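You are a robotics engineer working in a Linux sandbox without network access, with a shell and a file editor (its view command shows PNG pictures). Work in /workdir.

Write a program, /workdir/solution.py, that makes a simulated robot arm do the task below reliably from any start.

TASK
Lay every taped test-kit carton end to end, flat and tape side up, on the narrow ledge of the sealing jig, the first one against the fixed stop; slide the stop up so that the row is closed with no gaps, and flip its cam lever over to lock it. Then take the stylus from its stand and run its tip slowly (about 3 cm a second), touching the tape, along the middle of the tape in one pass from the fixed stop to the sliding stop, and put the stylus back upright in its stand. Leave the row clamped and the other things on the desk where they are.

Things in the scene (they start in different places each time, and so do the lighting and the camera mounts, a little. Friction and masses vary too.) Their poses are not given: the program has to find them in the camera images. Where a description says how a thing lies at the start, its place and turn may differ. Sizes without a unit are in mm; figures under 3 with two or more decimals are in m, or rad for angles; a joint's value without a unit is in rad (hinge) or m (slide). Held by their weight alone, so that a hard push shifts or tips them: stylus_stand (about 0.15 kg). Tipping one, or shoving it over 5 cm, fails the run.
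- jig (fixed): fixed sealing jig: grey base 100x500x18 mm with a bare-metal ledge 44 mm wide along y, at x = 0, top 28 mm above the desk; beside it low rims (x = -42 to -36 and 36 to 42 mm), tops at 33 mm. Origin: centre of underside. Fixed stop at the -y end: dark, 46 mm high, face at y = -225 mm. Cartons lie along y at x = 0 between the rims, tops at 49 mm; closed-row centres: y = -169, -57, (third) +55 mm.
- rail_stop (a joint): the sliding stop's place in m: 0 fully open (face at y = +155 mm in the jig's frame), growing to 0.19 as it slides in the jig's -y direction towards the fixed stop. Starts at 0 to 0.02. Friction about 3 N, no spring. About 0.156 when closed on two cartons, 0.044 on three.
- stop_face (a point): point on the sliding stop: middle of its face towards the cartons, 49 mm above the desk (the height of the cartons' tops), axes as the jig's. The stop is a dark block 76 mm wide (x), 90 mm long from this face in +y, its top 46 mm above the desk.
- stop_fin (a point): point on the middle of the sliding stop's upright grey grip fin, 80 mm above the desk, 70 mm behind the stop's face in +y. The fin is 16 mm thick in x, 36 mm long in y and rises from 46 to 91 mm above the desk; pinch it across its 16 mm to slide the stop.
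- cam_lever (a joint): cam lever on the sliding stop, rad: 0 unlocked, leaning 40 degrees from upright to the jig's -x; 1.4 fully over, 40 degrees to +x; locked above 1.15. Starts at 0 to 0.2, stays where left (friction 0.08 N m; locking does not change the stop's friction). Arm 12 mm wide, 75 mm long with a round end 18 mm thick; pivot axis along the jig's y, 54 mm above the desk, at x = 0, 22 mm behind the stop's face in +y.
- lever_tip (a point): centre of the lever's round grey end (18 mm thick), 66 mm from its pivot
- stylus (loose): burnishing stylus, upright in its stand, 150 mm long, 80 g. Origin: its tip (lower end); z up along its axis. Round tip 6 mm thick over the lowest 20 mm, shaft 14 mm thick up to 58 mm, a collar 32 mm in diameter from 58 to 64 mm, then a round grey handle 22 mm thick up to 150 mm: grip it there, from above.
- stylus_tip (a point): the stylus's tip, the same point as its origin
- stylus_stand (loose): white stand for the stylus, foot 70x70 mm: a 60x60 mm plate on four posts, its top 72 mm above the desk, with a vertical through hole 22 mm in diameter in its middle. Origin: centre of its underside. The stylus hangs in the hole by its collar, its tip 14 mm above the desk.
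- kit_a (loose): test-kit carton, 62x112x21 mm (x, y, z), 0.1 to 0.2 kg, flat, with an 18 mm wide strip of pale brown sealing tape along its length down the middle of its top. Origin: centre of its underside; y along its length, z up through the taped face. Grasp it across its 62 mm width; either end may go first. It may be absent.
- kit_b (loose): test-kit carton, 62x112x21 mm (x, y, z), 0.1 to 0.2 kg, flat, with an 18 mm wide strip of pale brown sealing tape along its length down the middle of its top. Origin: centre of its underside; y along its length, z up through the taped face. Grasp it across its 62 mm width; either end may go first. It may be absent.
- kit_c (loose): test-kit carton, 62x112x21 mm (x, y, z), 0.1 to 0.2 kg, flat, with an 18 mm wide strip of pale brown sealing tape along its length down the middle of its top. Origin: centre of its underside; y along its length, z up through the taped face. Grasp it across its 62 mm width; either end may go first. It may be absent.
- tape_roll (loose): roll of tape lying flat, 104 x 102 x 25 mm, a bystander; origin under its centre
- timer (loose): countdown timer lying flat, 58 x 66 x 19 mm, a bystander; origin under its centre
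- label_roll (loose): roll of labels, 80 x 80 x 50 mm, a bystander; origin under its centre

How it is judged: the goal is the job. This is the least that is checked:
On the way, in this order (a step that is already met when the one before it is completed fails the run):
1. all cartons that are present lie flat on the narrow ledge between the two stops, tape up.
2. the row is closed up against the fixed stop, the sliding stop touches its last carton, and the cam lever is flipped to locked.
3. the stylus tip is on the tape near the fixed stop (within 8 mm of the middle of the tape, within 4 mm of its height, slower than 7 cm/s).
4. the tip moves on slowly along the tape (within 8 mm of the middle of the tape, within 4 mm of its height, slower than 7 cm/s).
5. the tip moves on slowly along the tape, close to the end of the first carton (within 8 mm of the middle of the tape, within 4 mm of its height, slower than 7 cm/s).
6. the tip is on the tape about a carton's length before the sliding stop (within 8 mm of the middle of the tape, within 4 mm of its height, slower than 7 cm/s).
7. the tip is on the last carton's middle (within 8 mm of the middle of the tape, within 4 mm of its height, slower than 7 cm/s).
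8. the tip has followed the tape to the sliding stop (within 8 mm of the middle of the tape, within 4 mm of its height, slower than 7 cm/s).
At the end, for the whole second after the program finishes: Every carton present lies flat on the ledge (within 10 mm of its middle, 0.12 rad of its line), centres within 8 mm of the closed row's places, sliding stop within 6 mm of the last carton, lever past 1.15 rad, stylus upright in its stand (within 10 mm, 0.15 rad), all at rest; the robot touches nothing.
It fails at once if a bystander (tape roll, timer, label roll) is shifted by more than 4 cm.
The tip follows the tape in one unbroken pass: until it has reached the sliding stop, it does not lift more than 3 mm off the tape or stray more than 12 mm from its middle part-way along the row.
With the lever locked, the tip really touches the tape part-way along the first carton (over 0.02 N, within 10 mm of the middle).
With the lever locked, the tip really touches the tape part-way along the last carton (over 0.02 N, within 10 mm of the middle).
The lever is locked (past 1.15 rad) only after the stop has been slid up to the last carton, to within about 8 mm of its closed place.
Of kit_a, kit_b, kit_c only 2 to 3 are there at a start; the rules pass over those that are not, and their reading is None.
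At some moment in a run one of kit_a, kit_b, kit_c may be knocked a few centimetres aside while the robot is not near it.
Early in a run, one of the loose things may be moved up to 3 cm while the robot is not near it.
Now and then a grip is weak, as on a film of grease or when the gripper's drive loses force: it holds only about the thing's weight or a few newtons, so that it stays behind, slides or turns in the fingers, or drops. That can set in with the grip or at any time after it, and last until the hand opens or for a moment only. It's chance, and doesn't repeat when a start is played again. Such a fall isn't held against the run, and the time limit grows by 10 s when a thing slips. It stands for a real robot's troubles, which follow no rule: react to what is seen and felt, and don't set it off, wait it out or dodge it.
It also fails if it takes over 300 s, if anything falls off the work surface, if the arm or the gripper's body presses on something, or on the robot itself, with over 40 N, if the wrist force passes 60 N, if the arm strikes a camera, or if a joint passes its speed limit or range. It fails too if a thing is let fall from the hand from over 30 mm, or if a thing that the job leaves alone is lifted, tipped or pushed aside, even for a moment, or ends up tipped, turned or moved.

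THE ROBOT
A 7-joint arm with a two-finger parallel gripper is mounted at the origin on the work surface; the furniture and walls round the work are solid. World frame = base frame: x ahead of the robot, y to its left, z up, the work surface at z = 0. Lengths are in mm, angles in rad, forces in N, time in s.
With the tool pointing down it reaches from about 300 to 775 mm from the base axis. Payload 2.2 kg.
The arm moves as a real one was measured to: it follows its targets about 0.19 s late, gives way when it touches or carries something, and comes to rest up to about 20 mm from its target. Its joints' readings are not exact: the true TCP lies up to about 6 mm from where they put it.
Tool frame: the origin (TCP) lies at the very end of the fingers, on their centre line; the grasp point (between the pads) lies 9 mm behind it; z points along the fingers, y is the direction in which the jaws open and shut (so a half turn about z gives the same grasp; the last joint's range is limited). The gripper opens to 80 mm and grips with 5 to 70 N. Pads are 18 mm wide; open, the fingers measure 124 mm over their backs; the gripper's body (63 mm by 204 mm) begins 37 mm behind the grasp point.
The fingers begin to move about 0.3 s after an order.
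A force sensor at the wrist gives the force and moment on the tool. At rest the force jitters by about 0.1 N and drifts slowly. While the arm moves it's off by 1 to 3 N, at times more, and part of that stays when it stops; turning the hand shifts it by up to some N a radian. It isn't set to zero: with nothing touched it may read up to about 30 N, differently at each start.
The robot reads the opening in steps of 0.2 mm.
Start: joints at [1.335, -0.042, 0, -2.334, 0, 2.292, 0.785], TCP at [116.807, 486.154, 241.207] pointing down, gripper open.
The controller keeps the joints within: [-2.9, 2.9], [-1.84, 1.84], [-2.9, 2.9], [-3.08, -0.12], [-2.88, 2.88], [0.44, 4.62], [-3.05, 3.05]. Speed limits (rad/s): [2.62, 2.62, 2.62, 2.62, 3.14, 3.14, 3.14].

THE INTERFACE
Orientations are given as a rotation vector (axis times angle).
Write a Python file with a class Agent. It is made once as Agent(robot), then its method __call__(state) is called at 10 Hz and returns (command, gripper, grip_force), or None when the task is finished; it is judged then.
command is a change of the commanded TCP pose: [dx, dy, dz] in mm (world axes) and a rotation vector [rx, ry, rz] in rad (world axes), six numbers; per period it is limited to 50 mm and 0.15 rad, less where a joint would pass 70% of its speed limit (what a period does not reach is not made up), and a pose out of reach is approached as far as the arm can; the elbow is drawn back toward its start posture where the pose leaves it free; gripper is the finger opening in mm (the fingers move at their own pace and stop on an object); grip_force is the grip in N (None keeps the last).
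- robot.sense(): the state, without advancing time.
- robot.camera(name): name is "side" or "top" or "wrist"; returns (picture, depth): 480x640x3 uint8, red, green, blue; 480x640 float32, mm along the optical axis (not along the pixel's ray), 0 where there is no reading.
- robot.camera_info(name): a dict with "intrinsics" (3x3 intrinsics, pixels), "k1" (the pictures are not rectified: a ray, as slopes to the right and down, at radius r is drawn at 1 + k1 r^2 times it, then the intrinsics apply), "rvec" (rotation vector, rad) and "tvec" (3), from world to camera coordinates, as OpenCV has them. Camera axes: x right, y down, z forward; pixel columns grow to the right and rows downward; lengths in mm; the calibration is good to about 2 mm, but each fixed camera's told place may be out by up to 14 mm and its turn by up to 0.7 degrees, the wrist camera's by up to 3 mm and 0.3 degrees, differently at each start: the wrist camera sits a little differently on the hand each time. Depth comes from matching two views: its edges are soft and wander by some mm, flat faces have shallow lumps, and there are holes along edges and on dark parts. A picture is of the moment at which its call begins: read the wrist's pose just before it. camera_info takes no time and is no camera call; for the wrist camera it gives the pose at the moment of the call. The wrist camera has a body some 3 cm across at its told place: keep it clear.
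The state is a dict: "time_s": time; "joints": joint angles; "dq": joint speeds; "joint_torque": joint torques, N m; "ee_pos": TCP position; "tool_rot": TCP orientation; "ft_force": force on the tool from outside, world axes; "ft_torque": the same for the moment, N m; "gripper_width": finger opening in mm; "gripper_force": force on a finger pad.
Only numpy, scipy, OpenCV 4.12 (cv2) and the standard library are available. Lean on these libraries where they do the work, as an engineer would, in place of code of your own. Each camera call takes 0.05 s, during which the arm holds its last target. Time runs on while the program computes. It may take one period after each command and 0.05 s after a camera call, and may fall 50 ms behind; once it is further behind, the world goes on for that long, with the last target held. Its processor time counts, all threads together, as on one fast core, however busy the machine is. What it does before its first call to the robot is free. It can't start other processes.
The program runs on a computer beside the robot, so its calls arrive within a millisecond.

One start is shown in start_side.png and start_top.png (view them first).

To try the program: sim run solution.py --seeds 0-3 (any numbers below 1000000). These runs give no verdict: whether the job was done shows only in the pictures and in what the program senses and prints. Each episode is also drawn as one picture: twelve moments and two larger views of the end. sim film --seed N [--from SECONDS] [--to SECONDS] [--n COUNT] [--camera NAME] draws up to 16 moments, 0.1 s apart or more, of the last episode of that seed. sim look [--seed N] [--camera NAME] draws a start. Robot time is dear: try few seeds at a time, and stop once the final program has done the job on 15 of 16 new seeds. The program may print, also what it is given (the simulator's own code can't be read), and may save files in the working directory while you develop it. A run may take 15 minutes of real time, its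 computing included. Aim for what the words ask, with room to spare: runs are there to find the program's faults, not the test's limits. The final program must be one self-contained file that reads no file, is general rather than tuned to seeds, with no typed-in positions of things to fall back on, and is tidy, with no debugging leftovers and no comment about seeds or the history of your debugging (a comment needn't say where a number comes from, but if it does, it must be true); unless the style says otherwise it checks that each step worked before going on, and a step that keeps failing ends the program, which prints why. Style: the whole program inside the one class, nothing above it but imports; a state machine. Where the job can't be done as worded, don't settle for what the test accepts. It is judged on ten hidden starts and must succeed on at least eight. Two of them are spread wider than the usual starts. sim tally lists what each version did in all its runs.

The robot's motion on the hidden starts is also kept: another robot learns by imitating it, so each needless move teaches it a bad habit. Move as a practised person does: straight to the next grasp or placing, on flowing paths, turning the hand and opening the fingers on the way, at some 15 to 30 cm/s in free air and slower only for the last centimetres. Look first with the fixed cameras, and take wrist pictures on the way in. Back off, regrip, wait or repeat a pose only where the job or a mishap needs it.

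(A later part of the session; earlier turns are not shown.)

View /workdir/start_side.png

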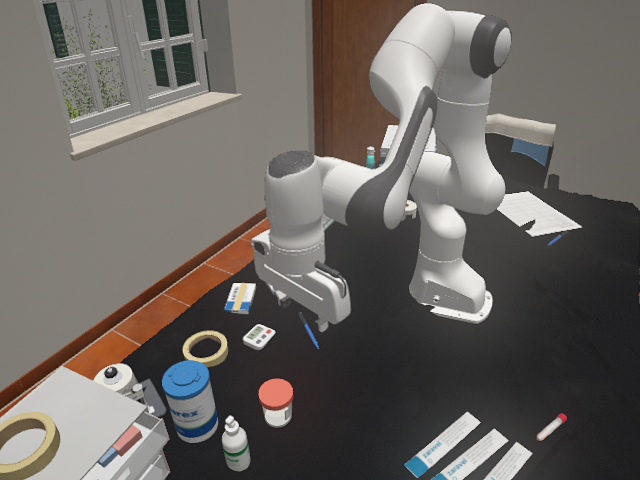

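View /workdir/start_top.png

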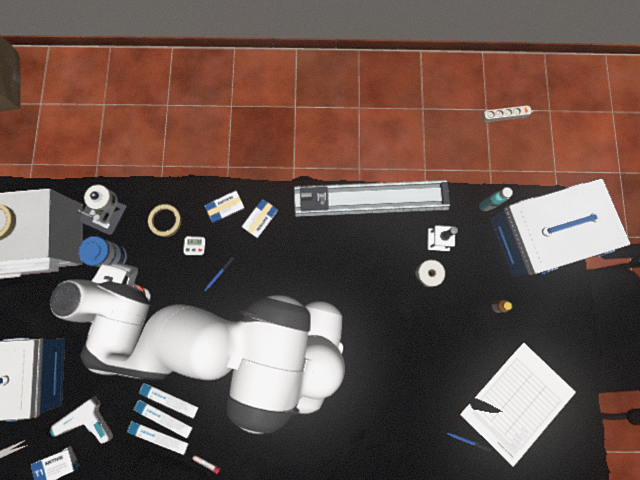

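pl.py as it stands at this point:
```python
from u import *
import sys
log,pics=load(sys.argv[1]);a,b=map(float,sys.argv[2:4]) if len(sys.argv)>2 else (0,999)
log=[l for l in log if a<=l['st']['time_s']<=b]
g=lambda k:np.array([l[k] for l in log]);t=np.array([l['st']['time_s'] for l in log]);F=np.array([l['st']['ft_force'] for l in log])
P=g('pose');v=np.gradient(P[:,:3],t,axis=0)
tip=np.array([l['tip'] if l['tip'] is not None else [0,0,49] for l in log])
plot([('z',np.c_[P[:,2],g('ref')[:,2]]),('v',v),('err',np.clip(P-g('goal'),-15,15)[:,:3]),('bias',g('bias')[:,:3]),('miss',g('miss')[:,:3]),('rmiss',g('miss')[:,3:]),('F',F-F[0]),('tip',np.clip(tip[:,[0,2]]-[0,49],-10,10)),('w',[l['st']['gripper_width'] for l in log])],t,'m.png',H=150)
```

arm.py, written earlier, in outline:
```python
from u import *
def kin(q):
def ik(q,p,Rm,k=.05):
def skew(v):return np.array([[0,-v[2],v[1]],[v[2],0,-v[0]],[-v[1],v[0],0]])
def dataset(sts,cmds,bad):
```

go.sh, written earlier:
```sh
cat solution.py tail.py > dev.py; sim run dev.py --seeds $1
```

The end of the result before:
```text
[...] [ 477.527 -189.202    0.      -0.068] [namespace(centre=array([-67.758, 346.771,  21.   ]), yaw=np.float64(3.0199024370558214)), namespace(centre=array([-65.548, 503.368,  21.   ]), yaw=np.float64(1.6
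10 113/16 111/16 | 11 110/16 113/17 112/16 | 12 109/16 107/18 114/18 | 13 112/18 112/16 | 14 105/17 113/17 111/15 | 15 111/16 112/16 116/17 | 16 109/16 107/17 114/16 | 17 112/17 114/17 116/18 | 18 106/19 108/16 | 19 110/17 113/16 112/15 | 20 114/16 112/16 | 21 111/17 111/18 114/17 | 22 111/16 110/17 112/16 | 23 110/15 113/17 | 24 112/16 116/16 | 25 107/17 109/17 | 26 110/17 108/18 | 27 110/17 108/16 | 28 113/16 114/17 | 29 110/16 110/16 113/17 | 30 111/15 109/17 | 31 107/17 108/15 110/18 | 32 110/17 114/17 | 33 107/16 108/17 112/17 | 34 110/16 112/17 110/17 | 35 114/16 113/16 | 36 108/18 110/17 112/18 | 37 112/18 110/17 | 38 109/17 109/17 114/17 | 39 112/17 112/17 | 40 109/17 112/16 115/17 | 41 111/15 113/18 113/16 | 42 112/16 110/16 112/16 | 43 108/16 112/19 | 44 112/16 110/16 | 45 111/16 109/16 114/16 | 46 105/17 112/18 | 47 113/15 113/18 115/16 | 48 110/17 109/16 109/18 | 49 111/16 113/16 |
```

```bash
cd /workdir; cat > fault.py <<'E'

Logged = Agent
class Agent(Logged):
    def __init__(s, robot):
        Logged.__init__(s, robot); s.since = {}; s.done = set()
    def slot_pose(s, gap, height, held=None):
        p = Logged.slot_pose(s, gap, height, held)
        if 'askew' in FAULTS and 'askew' not in s.done and held is None: p = p + [-20, 8, 5, .1, 0, 0]
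        return p
    def __call__(s, st):
        r = Logged.__call__(s, st)
        if r is None: return r
        c, w, g = r; t = st['time_s']; age = t - s.since.setdefault(s.name, t)
        if s.placed: s.done.add('askew')
        if 'pass' in FAULTS and s.name == 'burnish' and 1.5 < age < 20: g = 5
        if 'pass' in FAULTS and s.name == 'return_stylus' and age < 8: g = 5
        if 'fin' in FAULTS and s.name == 'slide_stop' and age < 3 and w == 0: g = 5; w = 17 if age > .2 else 0
        if 'drop' in FAULTS and s.name == 'carry_carton' and 'drop' not in s.done and s.to_jig(s.pose[:3])[1] < DROP_Y:
            w = 70
            if st['gripper_width'] > 64: s.done.add('drop')
        if 'stay' in FAULTS and s.name == 'draw_stylus' and age < .7 and w == 0: w = 24
        return c, w, g
E
cat > gof.sh <<'E'
(cat solution.py tail.py; echo "FAULTS='$2'; DROP_Y=${3:-100}"; cat fault.py) > dev.py; sim run dev.py --seeds $1
E
sh go.sh 33; sh gof.sh 23 pass,fin,drop 60
```

```text
seed 33: ran (97.7 s, 0.15 s of it while the program computed)
  peaks (forces smoothed over 0.04 s; joint_speed as a share of its limit): {'wrist_N': 48.0, 'joint_speed': 0.66}
  printed:
    21.1 s: the carton slipped from the fingers; trying again.
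    40.0 s: the lever is not over; trying again.
    44.9 s: the lever is not over; trying again.
    48.5 s: the lever is not over; trying again.
    60.2 s: the stylus has moved in the fingers; trying again.
    68.8 s: the stylus has moved in the fingers; trying again.
    77.2 s: the stylus has moved in the fingers; trying again.
    87.8 s: the stylus has moved in the fingers; trying again.
    Giving up: the stylus has moved in the fingers (5 times).
    key 71815
seed 33 drawn, picture: /workdir/pics/film_10_33.png
1 run
seed 23: ran (46.52 s, 0.17 s of it while the program computed)
  peaks (forces smoothed over 0.04 s; joint_speed as a share of its limit): {'wrist_N': 10.96, 'joint_speed': 0.51}
  printed:
    6.0 s: the carton slipped from the fingers; trying again.
    11.2 s: a carton on the jig is out of place; trying again.
    16.0 s: the carton slipped from the fingers; trying again.
    21.0 s: a carton on the jig is out of place; trying again.
    25.7 s: the carton slipped from the fingers; trying again.
    30.7 s: a carton on the jig is out of place; trying again.
    35.5 s: the carton slipped from the fingers; trying again.
    40.6 s: a carton on the jig is out of place; trying again.
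    Giving up: the carton slipped from the fingers (5 times).
    key 68273
seed 23 drawn, picture: /workdir/pics/film_11_23.png
1 run
```

```bash
cd /workdir; awk '$1>16 && $1<72' d/ev_71815.txt | cut -c1-200; head -45 d/ev_68273.txt | cut -c1-200; python3 pl.py 71815 16 62
```

View /workdir/m.png

View /workdir/pics/film_10_33.png

View /workdir/pics/film_11_23.png

```text
16.95 == find_carton pose [ 475.31 -230.39   41.21    1.53] err [1.17 3.35 1.43] row_end 0.7
   16.95 #16 survey 65ms ([(([-66.29, 320.41,  21.  ]), (0.59))], False, 2, (0.698964844348815), ([-112.73, -251.66]), 3)
16.95 == pick_carton pose [ 475.31 -230.39   41.21    1.53] err [1.17 3.35 1.43] row_end 0.7
   16.95 #16 choose_grasp 11ms (([  0.55, -25.  ,  -0.15,  78.  ]), ([ 5.87, 32.37]), (12.87))
   16.95 #16 travel 15ms (23, ([403.56, 133.93,  56.43,   0.55,  -0.15,   0.  ]))
   18.70 #17 find_in 4ms (([422.83, 152.47,  21.98]), (0.54), 2, ([  8.8 ,   8.31, -15.59]))
   18.70 #17 choose_grasp 3ms (([  0.54, -25.  ,  -0.15,  78.  ]), ([10.12, 32.37]), (12.57))
   18.95 #18 find_in 8ms (([422.06, 152.51,  22.21]), (0.54), 2, ([  8.5 ,  10.24, -15.59]))
   18.95 #18 choose_grasp 3ms (([  0.54, -25.  ,  -0.15,  78.  ]), ([10.19, 32.37]), (12.55))
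   20.70 #19 survey 60ms ([], True, 2, (0.698964844348815), ([-112.87, -251.61]), 3)
20.70 == carry_carton pose [400.5  139.49  10.61   0.54] err [-0.14 -0.14 -0.5 ] row_end 0.7
   20.70 #19 travel 19ms (40, ([ 478.44, -139.49,   61.43,    1.53,   -0.15,   -0.  ]))
21.15 == seek_carton pose [403.27 142.74  43.58   0.53] err [-75.17 282.23 -17.85] row_end 0.7
   22.25 #21 survey 46ms ([(([-68.89, 325.29,  20.64]), (0.58))], True, 2, (0.698964844348815), ([-113.22, -251.53]), 3)
22.25 == pick_carton pose [400.54 139.78 104.06   0.54] err [-0.09  0.15 -0.94] row_end 0.7
   22.25 #21 choose_grasp 7ms (([  0.53, -12.  ,  -0.3 ,  78.  ]), ([ 9.27, 36.15]), (10.79))
   22.25 #21 travel 0ms (7, ([412.2 , 145.81,  56.97,   0.53,  -0.3 ,   0.  ]))
   22.25 #22 find_in 3ms (([422.57, 151.89,  22.14]), (0.53), 2, ([  7.61,  10.99, -15.59]))
   22.25 #22 choose_grasp 0ms (([  0.53, -12.  ,  -0.3 ,  78.  ]), ([ 9.45, 36.15]), (10.79))
   22.70 #23 find_in 4ms (([422.11, 151.83,  22.19]), (0.53), 2, ([  5.49,  11.46, -15.59]))
   22.70 #23 choose_grasp 3ms (([  0.53, -12.  ,  -0.3 ,  78.  ]), ([ 9.75, 36.15]), (10.79))
   24.35 #24 survey 58ms ([], True, 2, (0.698964844348815), ([-114.81, -251.74]), 3)
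24.35 == carry_carton pose [411.87 145.94  11.22   0.53] err [ 0.12  0.18 -0.78] row_end 0.7
   24.35 #24 travel 20ms (40, ([ 479.02, -126.51,   62.33,    1.53,   -0.3 ,    0.  ]))
   24.80 #25 fit_jig 0ms (([ 476.79, -176.16,    1.53,  -44.82]), True, ([  5.49,  11.46, -15.59]))
   24.80 #25 measure_carton 4ms (np.True_, ([15.93,  0.39, -7.25]), ([956.17,  -4.2 , 292.79]), ([ 292.81,    6.02, -956.15]))
   27.75 #26 fit_jig 19ms (([ 476.17, -176.13,   -0.31,  -43.79]), True, ([  5.49,  11.46, -13.1 ]))
   27.75 #26 measure_carton 8ms (np.True_, ([16.42,  0.37, -7.08]), ([956.15,  -4.31, 292.83]), ([ 292.85,    6.25, -956.14]))
   28.10 #27 fit_jig 15ms (([ 475.69, -176.11,    0.55,  -43.03]), True, ([ 10.64,   9.72, -12.56]))
   28.10 #27 measure_carton 8ms (np.True_, ([15.95,  0.1 , -7.22]), ([956.41,  -4.15, 292.01]), ([ 292.03,    5.8 , -956.39]))
28.25 == lay_carton pose [ 476.17 -125.99   59.8     1.53] err [-1.52  1.6  -0.19] row_end 0.7
31.15 == grip_fin pose [ 483.43 -131.57   35.36    1.52] err [ 6.1   4.38 -1.13] row_end 114.0
   31.15 #27 travel 10ms (16, ([485.06,  41.69, 103.55,   1.53,  -0.  ,   0.  ]))
   32.25 #28 fit_jig 15ms (([ 476.34, -176.14,    1.11,  -45.11]), True, ([ 11.88,   9.61, -15.27]))
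   32.25 #28 measure_stop 3ms (True, ([142.71]))
   32.40 #29 fit_jig 19ms (([ 476.53, -176.14,    1.17,  -45.53]), True, ([ 11.22,   9.67, -15.59]))
   32.40 #29 measure_stop 4ms (True, ([143.18]))
   33.75 #30 survey 76ms ([], True, 3, (113.96488588831055), ([-112.76, -251.59]), 3)
33.75 == slide_stop pose [486.72  38.87  57.17   1.53] err [  0.35  -0.95 -17.  ] row_end 114.0
   35.30 #31 measure_stop 4ms (True, ([116.17]))
35.30 == flip_lever pose [485.65  10.44  57.22   1.54] err [0. 0. 0.] row_end 114.0
   40.05 #32 lever_angle 3ms 1.25
40.05 == flip_lever pose [545.93 -47.35 118.72   1.52] err [  1.9   -1.27 -32.14] row_end 114.0
   40.05 #32 travel 4ms (15, ([464.08, -42.44,  92.45,   1.53,   0.  ,   0.  ]))
   44.90 #33 lever_angle 4ms 0.0
44.90 == flip_lever pose [466.28 -44.85 108.59   1.52] err [-77.76   1.23 -42.26] row_end 114.0
   44.90 #33 travel 4ms (15, ([464.08, -42.44,  92.45,   1.53,   0.  ,   0.  ]))
   48.45 #34 lever_angle 4ms 0.94
48.45 == flip_lever pose [507.32 -46.18 118.64   1.53] err [-36.71  -0.1  -32.21] row_end 114.0
   48.45 #34 travel 4ms (15, ([464.08, -42.44,  92.45,   1.53,   0.  ,   0.  ]))
   52.20 #35 lever_angle 4ms 1.44
52.20 == pick_stylus pose [471.11 -43.   116.45   1.52] err [-72.92   3.08 -34.4 ] row_end 114.0
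   52.20 #35 travel 15ms (33, ([ 352.43, -422.34,  187.17,    1.53,    0.  ,    0.  ]))
   54.65 #36 find_hole 3ms (True, ([ 350.75, -427.11,   73.34]), ([ 17.17,   8.42, -15.59]))
   54.65 #36 find_stylus 4ms [ 350.84 -426.03  165.39]
   55.00 #37 find_hole 4ms (True, ([ 350.65, -427.26,   73.47]), ([ 18.06,   7.52, -15.59]))
   55.00 #37 find_stylus 3ms [ 350.63 -426.41  165.59]
57.95 == draw_stylus pose [ 351.06 -426.29  119.21    1.53] err [  0.43   0.12 -14.38] row_end 114.0
   60.25 #38 measure_stylus 13ms (True, ([ -2.54,   0.48, 103.5 ]), ([  21.53,   -4.09, -999.76]))
60.25 == return_stylus pose [ 350.2  -425.93  186.61    1.53] err [ -0.43   0.48 -24.98] row_end 114.0
   60.25 #39 measure_stylus 12ms (True, ([ -2.54,   0.57, 103.57]), ([  20.95,   -6.35, -999.76]))
   60.25 #39 find_hole 4ms (True, ([ 350.77, -426.89,   73.43]), ([ 18.14,   9.41, -15.59]))
   60.45 #40 measure_stylus 7ms (True, ([ -2.54,   0.86, 103.66]), ([  21.54,   -8.91, -999.73]))
   60.45 #40 find_hole 8ms (True, ([ 350.3 , -426.68,   73.43]), ([ 19.43,  10.18, -15.59]))
   60.60 #41 measure_stylus 8ms (True, ([ -2.45,   0.57, 103.58]), ([  19.56,   -6.44, -999.79]))
   60.60 #41 find_hole 4ms (True, ([ 350.7 , -426.31,   73.43]), ([ 18.13,   9.15, -15.59]))
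62.35 == pick_stylus pose [ 350.91 -426.18  119.03    1.53] err [ 0.26  0.22 -0.25] row_end 114.0
   62.35 #41 travel 10ms (19, ([ 352.43, -422.34,  187.17,    1.53,    0.  ,    0.  ]))
   62.85 #42 find_hole 4ms (True, ([ 351.21, -426.85,   73.54]), ([ 17.76,   9.17, -15.59]))
   62.85 #42 find_stylus 4ms None
   63.20 #43 find_hole 3ms (True, ([ 350.84, -427.29,   73.37]), ([ 17.94,   8.5 , -15.59]))
   63.20 #43 find_stylus 0ms [ 349.43 -424.91  165.43]
66.45 == draw_stylus pose [ 349.63 -425.36  119.14    1.53] err [  0.21  -0.45 -14.29] row_end 114.0
   68.75 #44 measure_stylus 4ms (True, ([ -0.24,   0.24, 103.6 ]), ([   5.2 ,   -2.45, -999.98]))
68.75 == return_stylus pose [ 349.67 -424.54  185.5     1.52] err [  0.24   0.38 -25.92] row_end 114.0
   68.75 #45 measure_stylus 4ms (True, ([ -0.75,   0.2 , 103.52]), ([  10.92,   -1.59, -999.94]))
   68.75 #45 find_hole 3ms (True, ([ 350.65, -426.4 ,   73.46]), ([ 18.01,   9.32, -15.59]))
   68.95 #46 measure_stylus 4ms (True, ([ -0.23,   0.45, 103.59]), ([   5.48,   -3.83, -999.98]))
   68.95 #46 find_hole 3ms (True, ([ 351.  , -426.72,   73.43]), ([ 17.74,   8.79, -15.59]))
   69.10 #47 measure_stylus 7ms (True, ([ -0.95,   0.21, 103.36]), ([  13.73,   -1.72, -999.9 ]))
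   69.10 #47 find_hole 0ms (True, ([ 350.44, -426.78,   73.43]), ([ 17.46,   8.8 , -15.59]))
70.75 == pick_stylus pose [ 351.19 -428.31  119.2     1.53] err [-0.18  0.35 -0.33] row_end 114.0
   70.75 #47 travel 7ms (19, ([ 352.43, -422.34,  187.17,    1.53,   -0.  ,    0.  ]))
   71.15 #48 find_hole 4ms (True, ([ 351.52, -427.19,   73.68]), ([ 15.96,   8.06, -15.59]))
   71.15 #48 find_stylus 0ms None
0.00 == start pose [116.71 485.78 238.28   1.33] err [0. 0. 0.] row_end -225.0
   0.00 #0 survey 179ms ([(([-86.16, 443.41,  21.  ]), (1.19)), (([-195.76,  489.43,   21.  ]), (2.87))], True, 0, -225.0, ([-120.24, -162.64]), 2)
   0.00 #1 calibrate_mount 0ms [-0.12 -0.24  2.03]
0.00 == pick_carton pose [116.71 485.78 238.28   1.33] err [0. 0. 0.] row_end -225.0
   0.00 #1 choose_grasp 3ms (([ 1.12,  0.  , -0.3 , 78.  ]), ([6.94, 9.57]), (5.33))
   0.00 #1 choose_grasp 3ms (([ 2.8,  0. , -0.3, 78. ]), ([16.92,  9.57]), (8.1))
   0.00 #1 travel 3ms (20, ([425.12, 271.42,  55.8 ,   1.12,  -0.3 ,   0.  ]))
   1.71 #2 find_in 12ms (([424.89, 285.06,  22.86]), (1.14), 2, ([13.13,  5.39,  0.  ]))
   1.71 #2 choose_grasp 3ms (([ 1.14,  0.  , -0.3 , 78.  ]), ([6.94, 9.57]), (5.28))
   1.86 #3 find_in 12ms (([424.6 , 284.52,  22.82]), (1.14), 2, ([16.23,  5.81,  0.  ]))
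   1.86 #3 choose_grasp 0ms (([ 1.14,  0.  , -0.3 , 78.  ]), ([6.34, 9.57]), (5.26))
   3.41 #4 survey 83ms ([], False, 0, -225.0, ([-122.13, -162.28]), 2)
3.41 == carry_carton pose [426.74 287.45  13.43   1.16] err [2.14 2.93 0.81] row_end -225.0
   3.41 #4 travel 47ms (32, ([ 465.82, -318.13,   60.8 ,    1.5 ,   -0.3 ,    0.  ]))
   3.92 #5 fit_jig 0ms (([ 477.47, -163.57,    0.  ,  -75.23]), False, ([16.23,  5.81,  0.  ]))
   3.92 #5 measure_carton 8ms (np.True_, ([ 1.23, -0.03, -9.71]), ([955.47,   2.15, 295.07]), ([ 295.08,   -4.43, -955.46]))
   5.17 #6 fit_jig 23ms (([ 477.75, -174.81,    0.2 ,  -75.03]), True, ([16.23,  5.81, -0.96]))
   5.17 #6 measure_carton 7ms (np.True_, ([ 1.27, -0.05, -9.74]), ([955.69,   1.89, 294.36]), ([ 294.36,   -3.65, -955.69]))
6.02 == seek_carton pose [ 460.39 -260.38  168.3     1.45] err [ -5.21  76.31 106.78] row_end -225.0
   6.32 #8 survey 64ms ([(([-195.79,  489.41,   21.  ]), (2.88))], False, 0, -225.0, ([-122.13, -162.28]), 2)
6.32 == find_carton pose [ 463.71 -316.92  134.11    1.48] err [-0.71  2.66  2.99] row_end -225.0
   6.32 #9 survey 57ms ([(([-195.79,  489.41,   21.  ]), (2.88))], False, 0, -225.0, ([-122.13, -162.28]), 2)
6.32 == pick_carton pose [ 463.71 -316.92  134.11    1.48] err [-0.71  2.66  2.99] row_end -225.0
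   6.32 #9 choose_grasp 4ms (([ 2.8,  0. ,  0. , 78. ]), ([11.69,  8.13]), (3.92))
   6.32 #9 travel 19ms (30, ([319.21, 327.9 ,  54.2 ,   2.8 ,  -0.  ,  -0.  ]))
   8.97 #10 find_in 4ms (([316.43, 338.3 ,  22.19]), (2.82), 2, ([13.7 , 10.07, -0.96]))
   8.97 #10 choose_grasp 0ms (([ 2.82,  0.  ,  0.  , 78.  ]), ([18.46,  8.13]), (3.98))
   9.22 #11 find_in 4ms (([316.43, 338.87,  22.11]), (2.82), 2, ([10.69, 12.59, -0.96]))
   9.22 #11 choose_grasp 0ms (([ 2.82,  0.  ,  0.  , 78.  ]), ([18.51,  8.13]), (3.99))
   10.77 #12 survey 64ms ([(([  -2.77, -109.74,   49.  ]), (1.6))], True, np.int64(0), -225.0, ([-121.22, -161.32]), 2)
11.22 == pick_carton pose [316.78 338.82   9.17   2.82] err [ 0.34 -0.05 -0.94] row_end -225.0
   11.22 #12 choose_grasp 2ms (([ 1.53,  0.  ,  0.  , 78.  ]), ([12.01,  7.22]), (2.04))
   11.22 #12 travel 27ms (30, ([ 466.77, -284.04,   82.2 ,    1.53,    0.  ,    0.  ]))
   13.82 #13 find_in 8ms (([ 470.94, -278.32,   52.89]), (1.55), 2, ([10.69, 12.59, -0.96]))
   13.82 #13 choose_grasp 11ms (([ 1.55,  0.  ,  0.  , 78.  ]), ([1.6 , 7.22]), (13.11))
   13.97 #14 find_in 8ms (([ 470.68, -278.89,   52.97]), (1.55), 2, ([10.69, 12.59, -0.96]))
   13.97 #14 choose_grasp 15ms (([ 1.55,  0.  ,  0.  , 78.  ]), ([1.54, 7.22]), (13.24))
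   15.52 #15 survey 64ms ([(([-195.87,  489.04,   21.  ]), (2.87))], True, np.int64(0), -225.0, ([-121.22, -161.32]), 2)
15.52 == carry_carton pose [ 470.12 -278.8    39.88    1.55] err [ 0.49  0.09 -1.14] row_end -225.0
   15.52 #15 travel 15ms (31, ([ 465.46, -338.35,   59.2 ,    1.5 ,   -0.  ,    0.  ]))
15.97 == seek_carton pose [ 471.97 -279.24   67.98    1.55] err [ 6.51 59.11  8.78] row_end -225.0
   16.17 #17 survey 67ms ([(([-196.4 ,  489.21,   21.  ]), (2.87))], False, np.int64(0), -225.0, ([-121.22, -161.32]), 2)
16.17 == find_carton pose [ 473.29 -278.13  111.02    1.55] err [ 3.65  0.76 -9.49] row_end -225.0
   16.17 #18 survey 63ms ([(([-195.87,  489.06,   21.  ]), (2.87))], False, np.int64(0), -225.0, ([-121.22, -161.32]), 2)
16.17 == pick_carton pose [ 473.29 -278.13  111.02    1.55] err [ 3.65  0.76 -9.49] row_end -225.0
```

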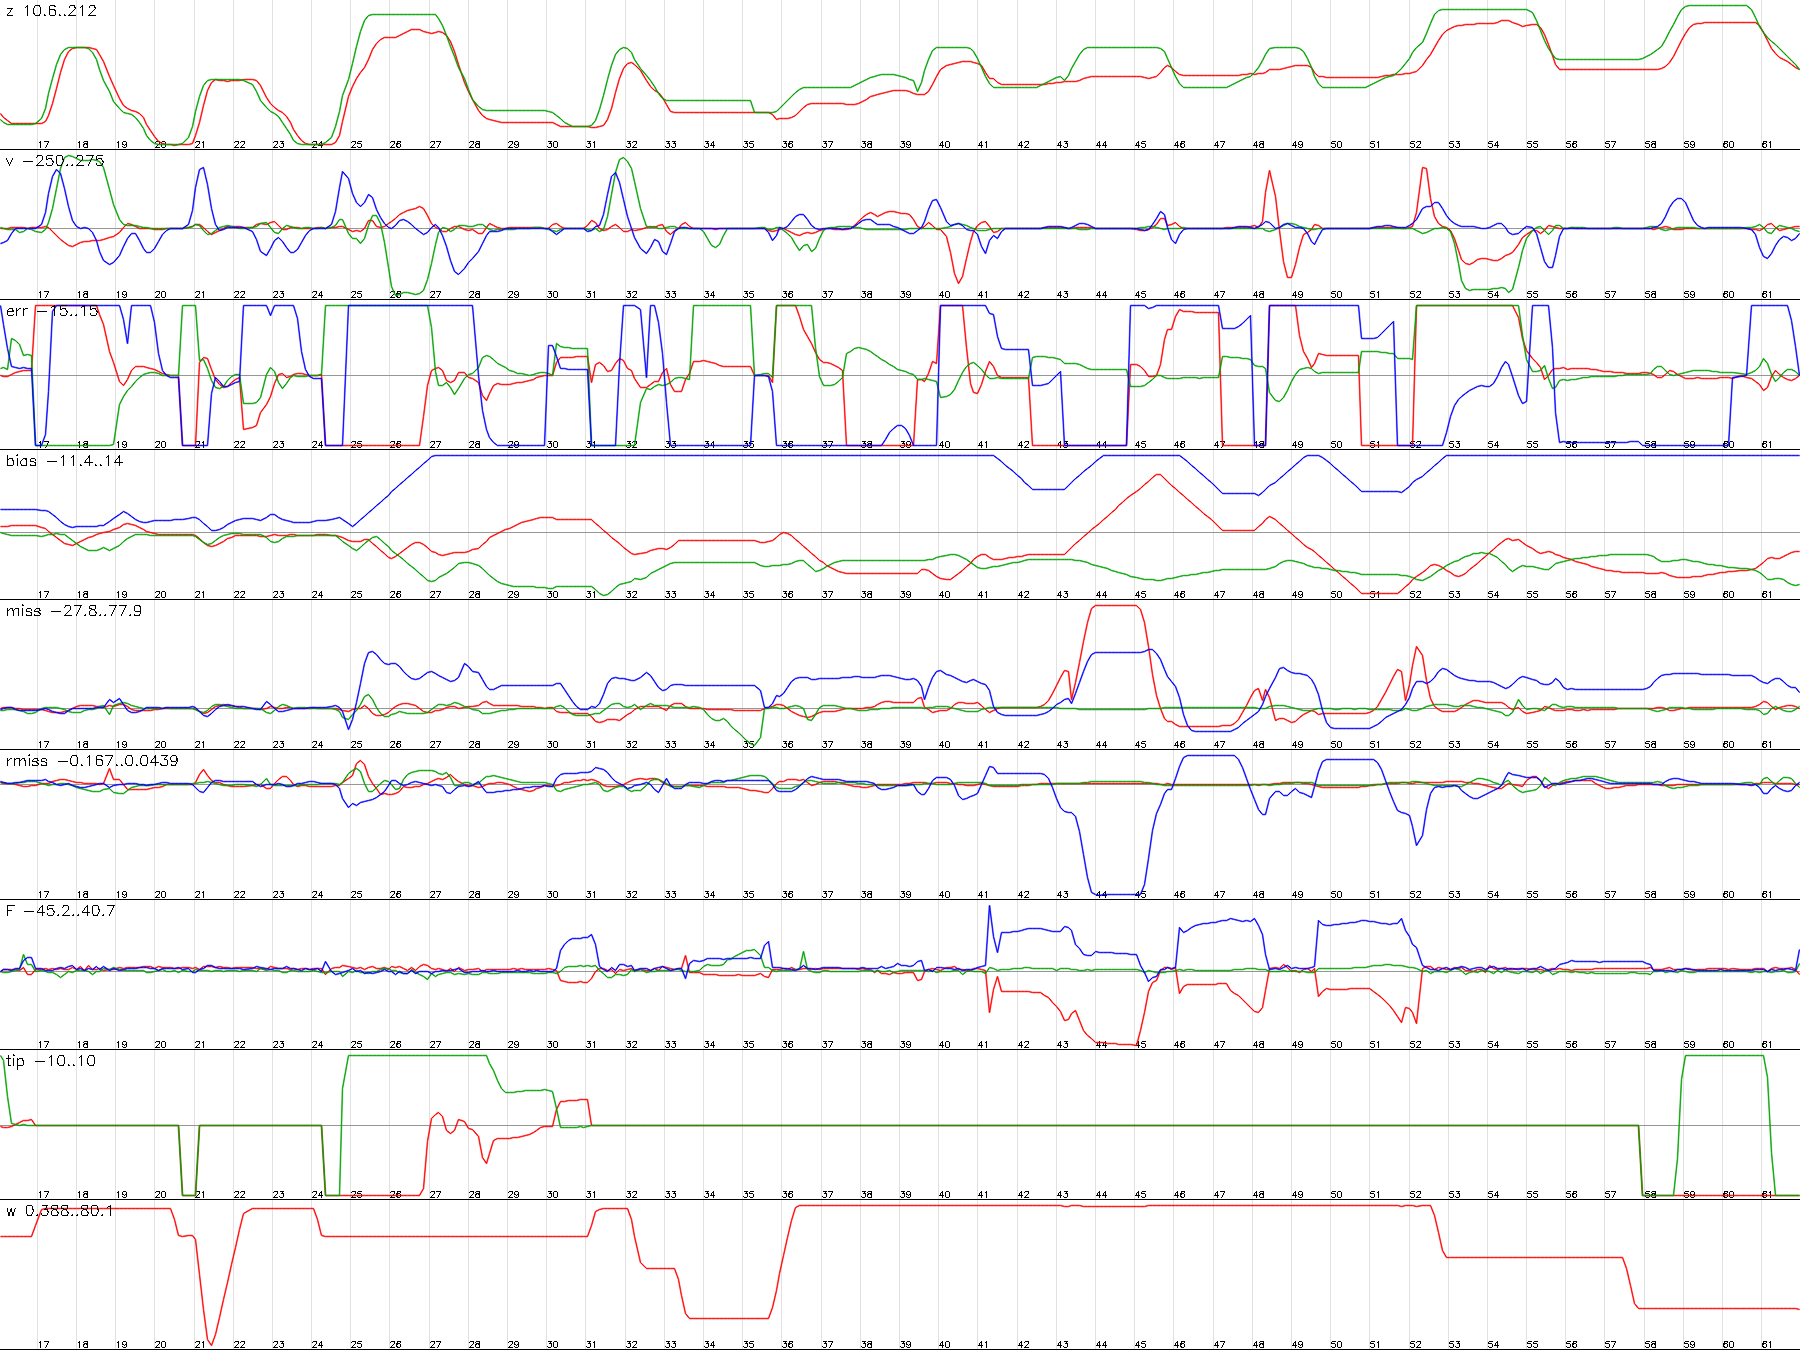

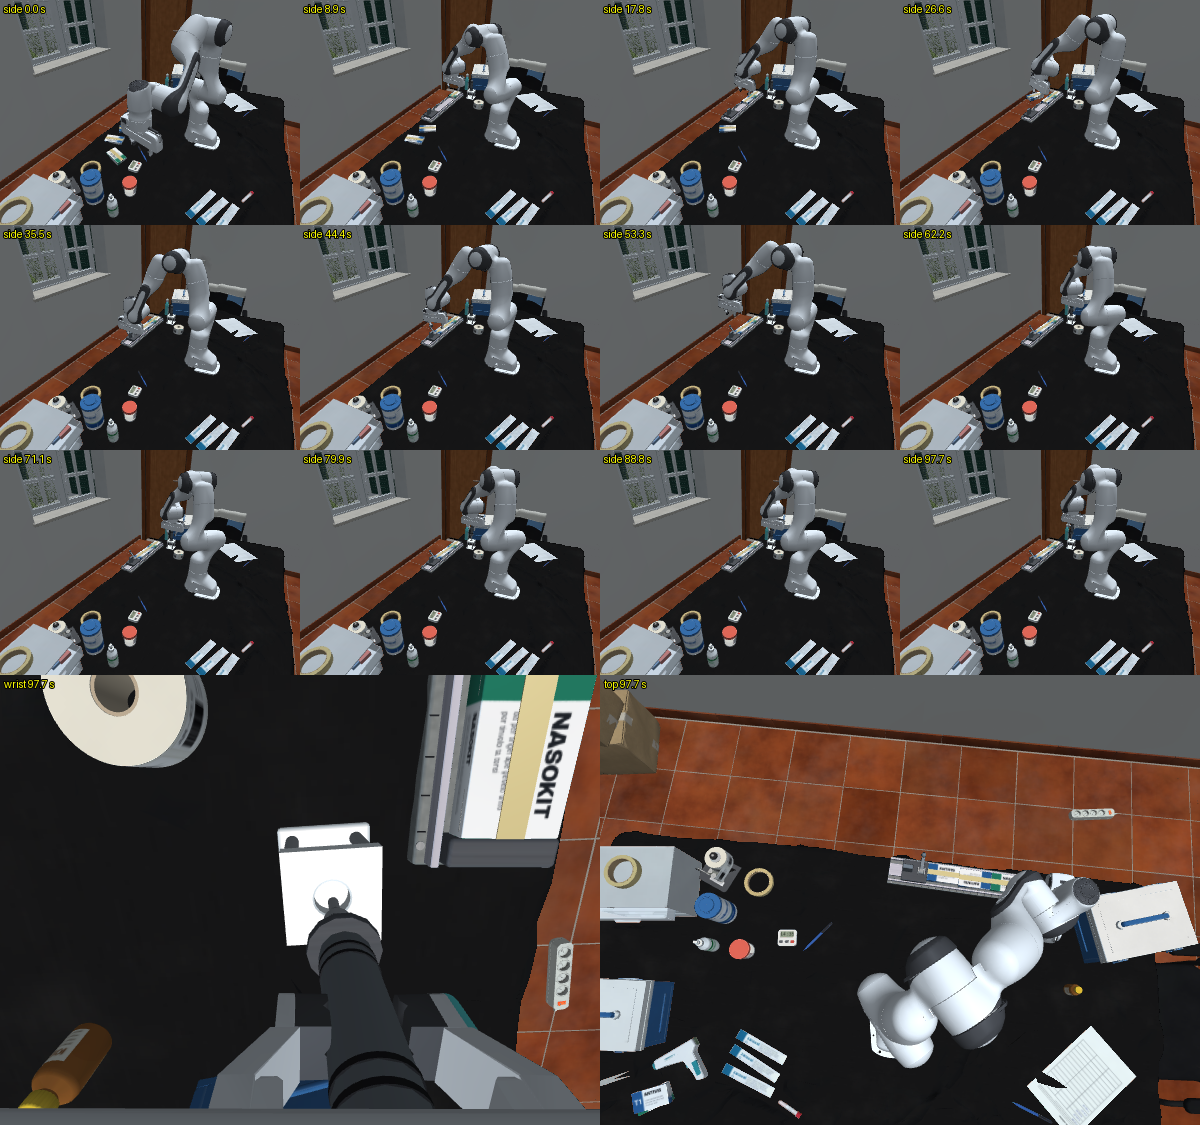

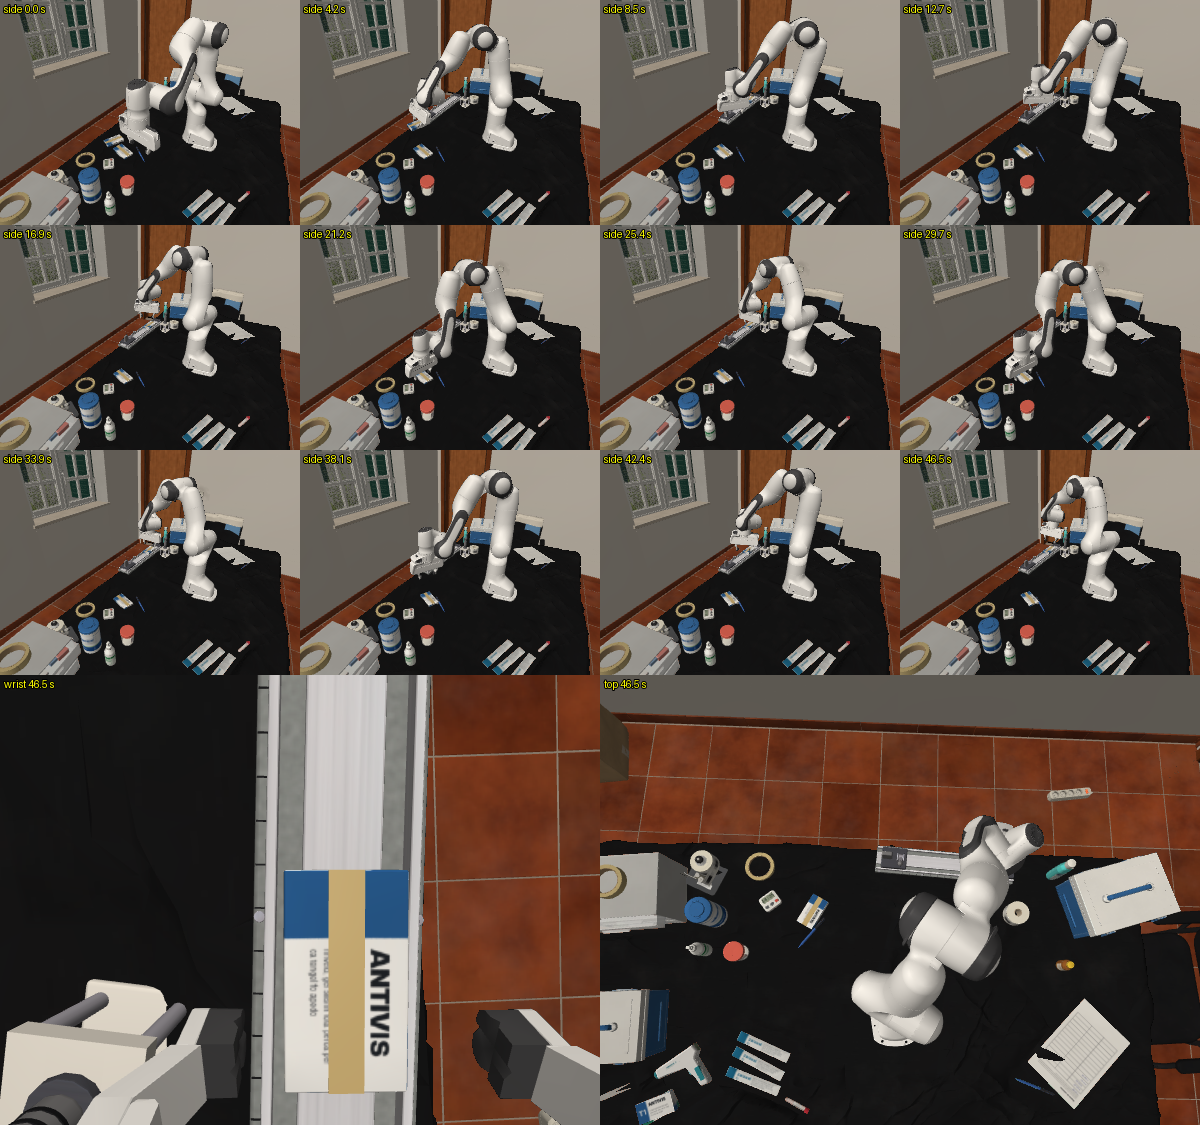

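```bash
cd /workdir; cat > a8.py <<'E'
from arm import *
log,_=load('71815');d=from_run('71815',[])
for k,l in enumerate(log[:-1]):
    if 24.2<l['st']['time_s']<25.8:print('%.2f'%l['st']['time_s'],l['st']['joints'],(d['qd'][k+1]-d['qd'][k])*10,l['sent']-log[k-1]['sent'])
for key in('71815','69166','71820','71793','74996','72649'):
    log,_=load(key);d=from_run(key,[]);print(key,abs(np.diff(d['qd'],axis=0)).max(0)*10,d['q'].min(0),d['q'].max(0))
    for k in range(1,len(log)):
        if log[k]['name']=='carry_carton' and log[k-1]['name']!='carry_carton':print('  ',[round(l['st']['gripper_force']) for l in log[k-2:k+6]],[round(l['st']['gripper_width'],1) for l in log[k-2:k+6]])
E
python3 a8.py
```

```text
24.25 [ 0.074  0.473  0.257 -2.704  0.139  3.471  0.383] [ 0.032 -0.014 -0.045 -0.009 -0.068 -0.005  0.064] [-0.126 -0.064  0.19   0.     0.    -0.   ]
24.35 [ 0.076  0.473  0.253 -2.704  0.132  3.471  0.389] [-0.131 -1.015  0.125 -0.499 -0.061 -0.539  0.163] [-6.441 -4.683 23.355  0.002  0.005 -0.007]
24.50 [ 0.081  0.472  0.247 -2.705  0.124  3.47   0.397] [-0.57  -0.887  0.485 -0.313 -0.324 -0.566  0.316] [-1.825 -1.151 22.179 -0.001 -0.004  0.002]
24.60 [ 0.081  0.462  0.247 -2.707  0.117  3.462  0.405] [-0.978 -0.912  0.892 -0.257 -0.436 -0.676  0.435] [-1.929 -1.03  22.324 -0.001  0.    -0.001]
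24.70 [ 0.069  0.422  0.256 -2.718  0.095  3.429  0.429] [-2.785 -0.741  2.73  -0.164 -0.271 -0.659  0.28 ] [-1.287 -0.909 19.731 -0.001  0.001 -0.001]
24.80 [ 0.009  0.352  0.312 -2.735  0.058  3.373  0.466] [-5.595 -0.974  6.759  0.147  4.847 -0.878 -3.513] [-0.773 -1.528 19.141 -0.001  0.003 -0.009]
24.95 [-0.184  0.234  0.495 -2.768  0.02   3.285  0.503] [ 0.781 -2.17  -0.045  0.515  4.577 -1.857 -3.149] [ 0.674 -4.48  19.947 -0.004  0.004 -0.018]
25.05 [-0.315  0.177  0.623 -2.789  0.029  3.25   0.502] [ 1.219 -1.118 -1.383 -0.013 -0.086 -1.103  0.245] [ 1.055 -3.382 20.684 -0.001  0.003 -0.01 ]
25.15 [-0.455  0.138  0.788 -2.801  0.144  3.222  0.433] [ 0.689 -0.716 -0.954  0.034 -0.403 -0.863  0.232] [ 1.334 -1.771 18.386  0.01   0.005 -0.003]
25.25 [-0.552  0.098  0.923 -2.8    0.339  3.183  0.287] [ 0.292 -0.037 -0.584  0.29  -0.512 -0.522  0.12 ] [ 7.176  5.754 13.061  0.019  0.001  0.019]
25.35 [-0.574  0.041  0.976 -2.79   0.534  3.114  0.133] [ 0.286  0.174 -0.363  0.102 -0.281 -0.113  0.172] [1.458 4.536 2.924 0.001 0.001 0.019]
25.45 [-0.555 -0.027  0.968 -2.772  0.63   3.029  0.049] [ 0.436  0.043 -0.353 -0.019 -0.131  0.024  0.165] [-1.416  5.263  2.949  0.002 -0.006  0.006]
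25.55 [-0.518 -0.08   0.936 -2.755  0.653  2.965  0.036] [ 0.361 -0.068 -0.367 -0.067 -0.228  0.052  0.139] [-0.266 -0.897  4.462  0.006 -0.005 -0.011]
25.65 [-0.471 -0.11   0.899 -2.747  0.664  2.937  0.036] [ 0.333 -0.015 -0.534 -0.194 -0.238  0.09  -0.251] [ -2.04  -11.143   0.227   0.023   0.003  -0.016]
25.75 [-0.425 -0.125  0.864 -2.747  0.667  2.929  0.036] [ 0.286  0.242 -0.827 -0.039 -0.273 -0.002 -0.888] [  3.424 -16.351   0.113   0.058   0.001  -0.004]
71815 [5.595 2.17  6.759 1.125 4.847 1.857 3.513] [-0.877 -0.138 -0.481 -2.801 -0.175  2.293 -1.683] [ 1.335  0.578  0.976 -2.077  0.689  3.471  1.195]
   [0, 14, 35, 35, 35, 35, 35, 35] [71.8, 62.5, 62.3, 62.3, 62.3, 62.3, 62.3, 62.3]
   [0, 16, 35, 35, 35, 35, 35, 35] [71.8, 62.3, 62.3, 62.3, 62.3, 62.3, 62.3, 62.3]
   [0, 21, 35, 12, 11, 0, 0, 0] [71.8, 62.5, 62.3, 62.5, 62.5, 60.5, 40.4, 20.4]
   [0, 13, 35, 35, 35, 35, 35, 35] [71.8, 62.5, 62.3, 62.3, 62.3, 62.3, 62.3, 62.3]
69166 [0.553 1.245 0.36  0.933 0.587 1.001 1.648] [-0.648 -0.14  -0.48  -2.716 -0.246  2.254 -1.641] [ 1.335  0.696  0.286 -1.875  0.273  2.946  0.895]
   [0, 12, 35, 35, 35, 35, 35, 35] [71.8, 62.5, 62.3, 62.3, 62.3, 62.3, 62.3, 62.3]
   [0, 12, 35, 35, 35, 35, 35, 35] [71.8, 62.3, 62.3, 62.3, 62.3, 62.3, 62.3, 62.3]
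   [0, 10, 35, 7, 6, 6, 0, 0] [71.8, 62.3, 62.3, 62.5, 62.5, 62.3, 43.8, 23.9]
   [0, 11, 35, 35, 35, 35, 35, 35] [71.8, 62.5, 62.3, 62.3, 62.3, 62.3, 62.3, 62.3]
71820 [0.613 1.282 0.332 0.696 0.532 1.017 1.816] [-0.778 -0.193 -0.463 -2.658 -0.232  2.288 -1.699] [ 1.335  0.568  0.258 -1.977  0.287  2.948  0.785]
   [0, 12, 35, 35, 35, 35, 35, 35] [71.8, 62.5, 62.3, 62.3, 62.3, 62.3, 62.3, 62.3]
   [0, 12, 35, 35, 35, 35, 35, 35] [71.8, 62.3, 62.3, 62.3, 62.3, 62.3, 62.3, 62.3]
   [0, 11, 35, 8, 7, 6, 0, 0] [71.8, 62.5, 62.3, 62.5, 62.5, 62.1, 42.3, 22.1]
   [0, 12, 35, 35, 35, 35, 35, 35] [71.8, 62.3, 62.3, 62.3, 62.3, 62.3, 62.3, 62.3]
71793 [0.693 1.086 0.322 0.86  0.5   1.006 1.695] [-0.707 -0.206 -0.483 -2.708 -0.204  2.239 -1.648] [ 1.335  0.628  0.223 -1.846  0.28   2.976  1.208]
   [0, 10, 35, 35, 35, 35, 35, 35] [71.8, 62.5, 62.3, 62.3, 62.3, 62.3, 62.3, 62.3]
   [0, 13, 35, 35, 35, 35, 35, 35] [71.8, 62.3, 62.3, 62.3, 62.3, 62.3, 62.3, 62.3]
   [0, 14, 35, 35, 35, 35, 35, 35] [71.8, 62.3, 62.3, 62.3, 62.3, 62.3, 62.3, 62.3]
74996 [0.596 1.015 0.345 0.712 0.483 0.926 0.904] [-0.784 -0.305 -0.598 -2.727 -0.224  2.286 -1.73 ] [ 1.335  0.577  0.258 -1.97   0.207  2.929  0.785]
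   [0, 10, 35, 35, 35, 35, 35, 35] [71.8, 62.5, 62.3, 62.3, 62.3, 62.3, 62.3, 62.3]
   [0, 11, 35, 35, 35, 35, 35, 35] [71.8, 62.3, 62.3, 62.3, 62.3, 62.3, 62.3, 62.3]
   [0, 14, 35, 35, 35, 35, 35, 35] [71.8, 62.5, 62.3, 62.3, 62.3, 62.3, 62.3, 62.3]
72649 [0.572 1.039 0.355 0.774 0.604 0.991 1.713] [-0.635 -0.182 -0.501 -2.741 -0.282  2.291 -1.572] [ 1.335  0.582  0.338 -1.965  0.28   2.953  0.785]
   [0, 11, 35, 35, 35, 35, 35, 35] [71.8, 62.3, 62.3, 62.3, 62.3, 62.3, 62.3, 62.3]
   [0, 12, 35, 35, 35, 35, 35, 35] [71.8, 62.5, 62.3, 62.3, 62.3, 62.3, 62.3, 62.3]
```

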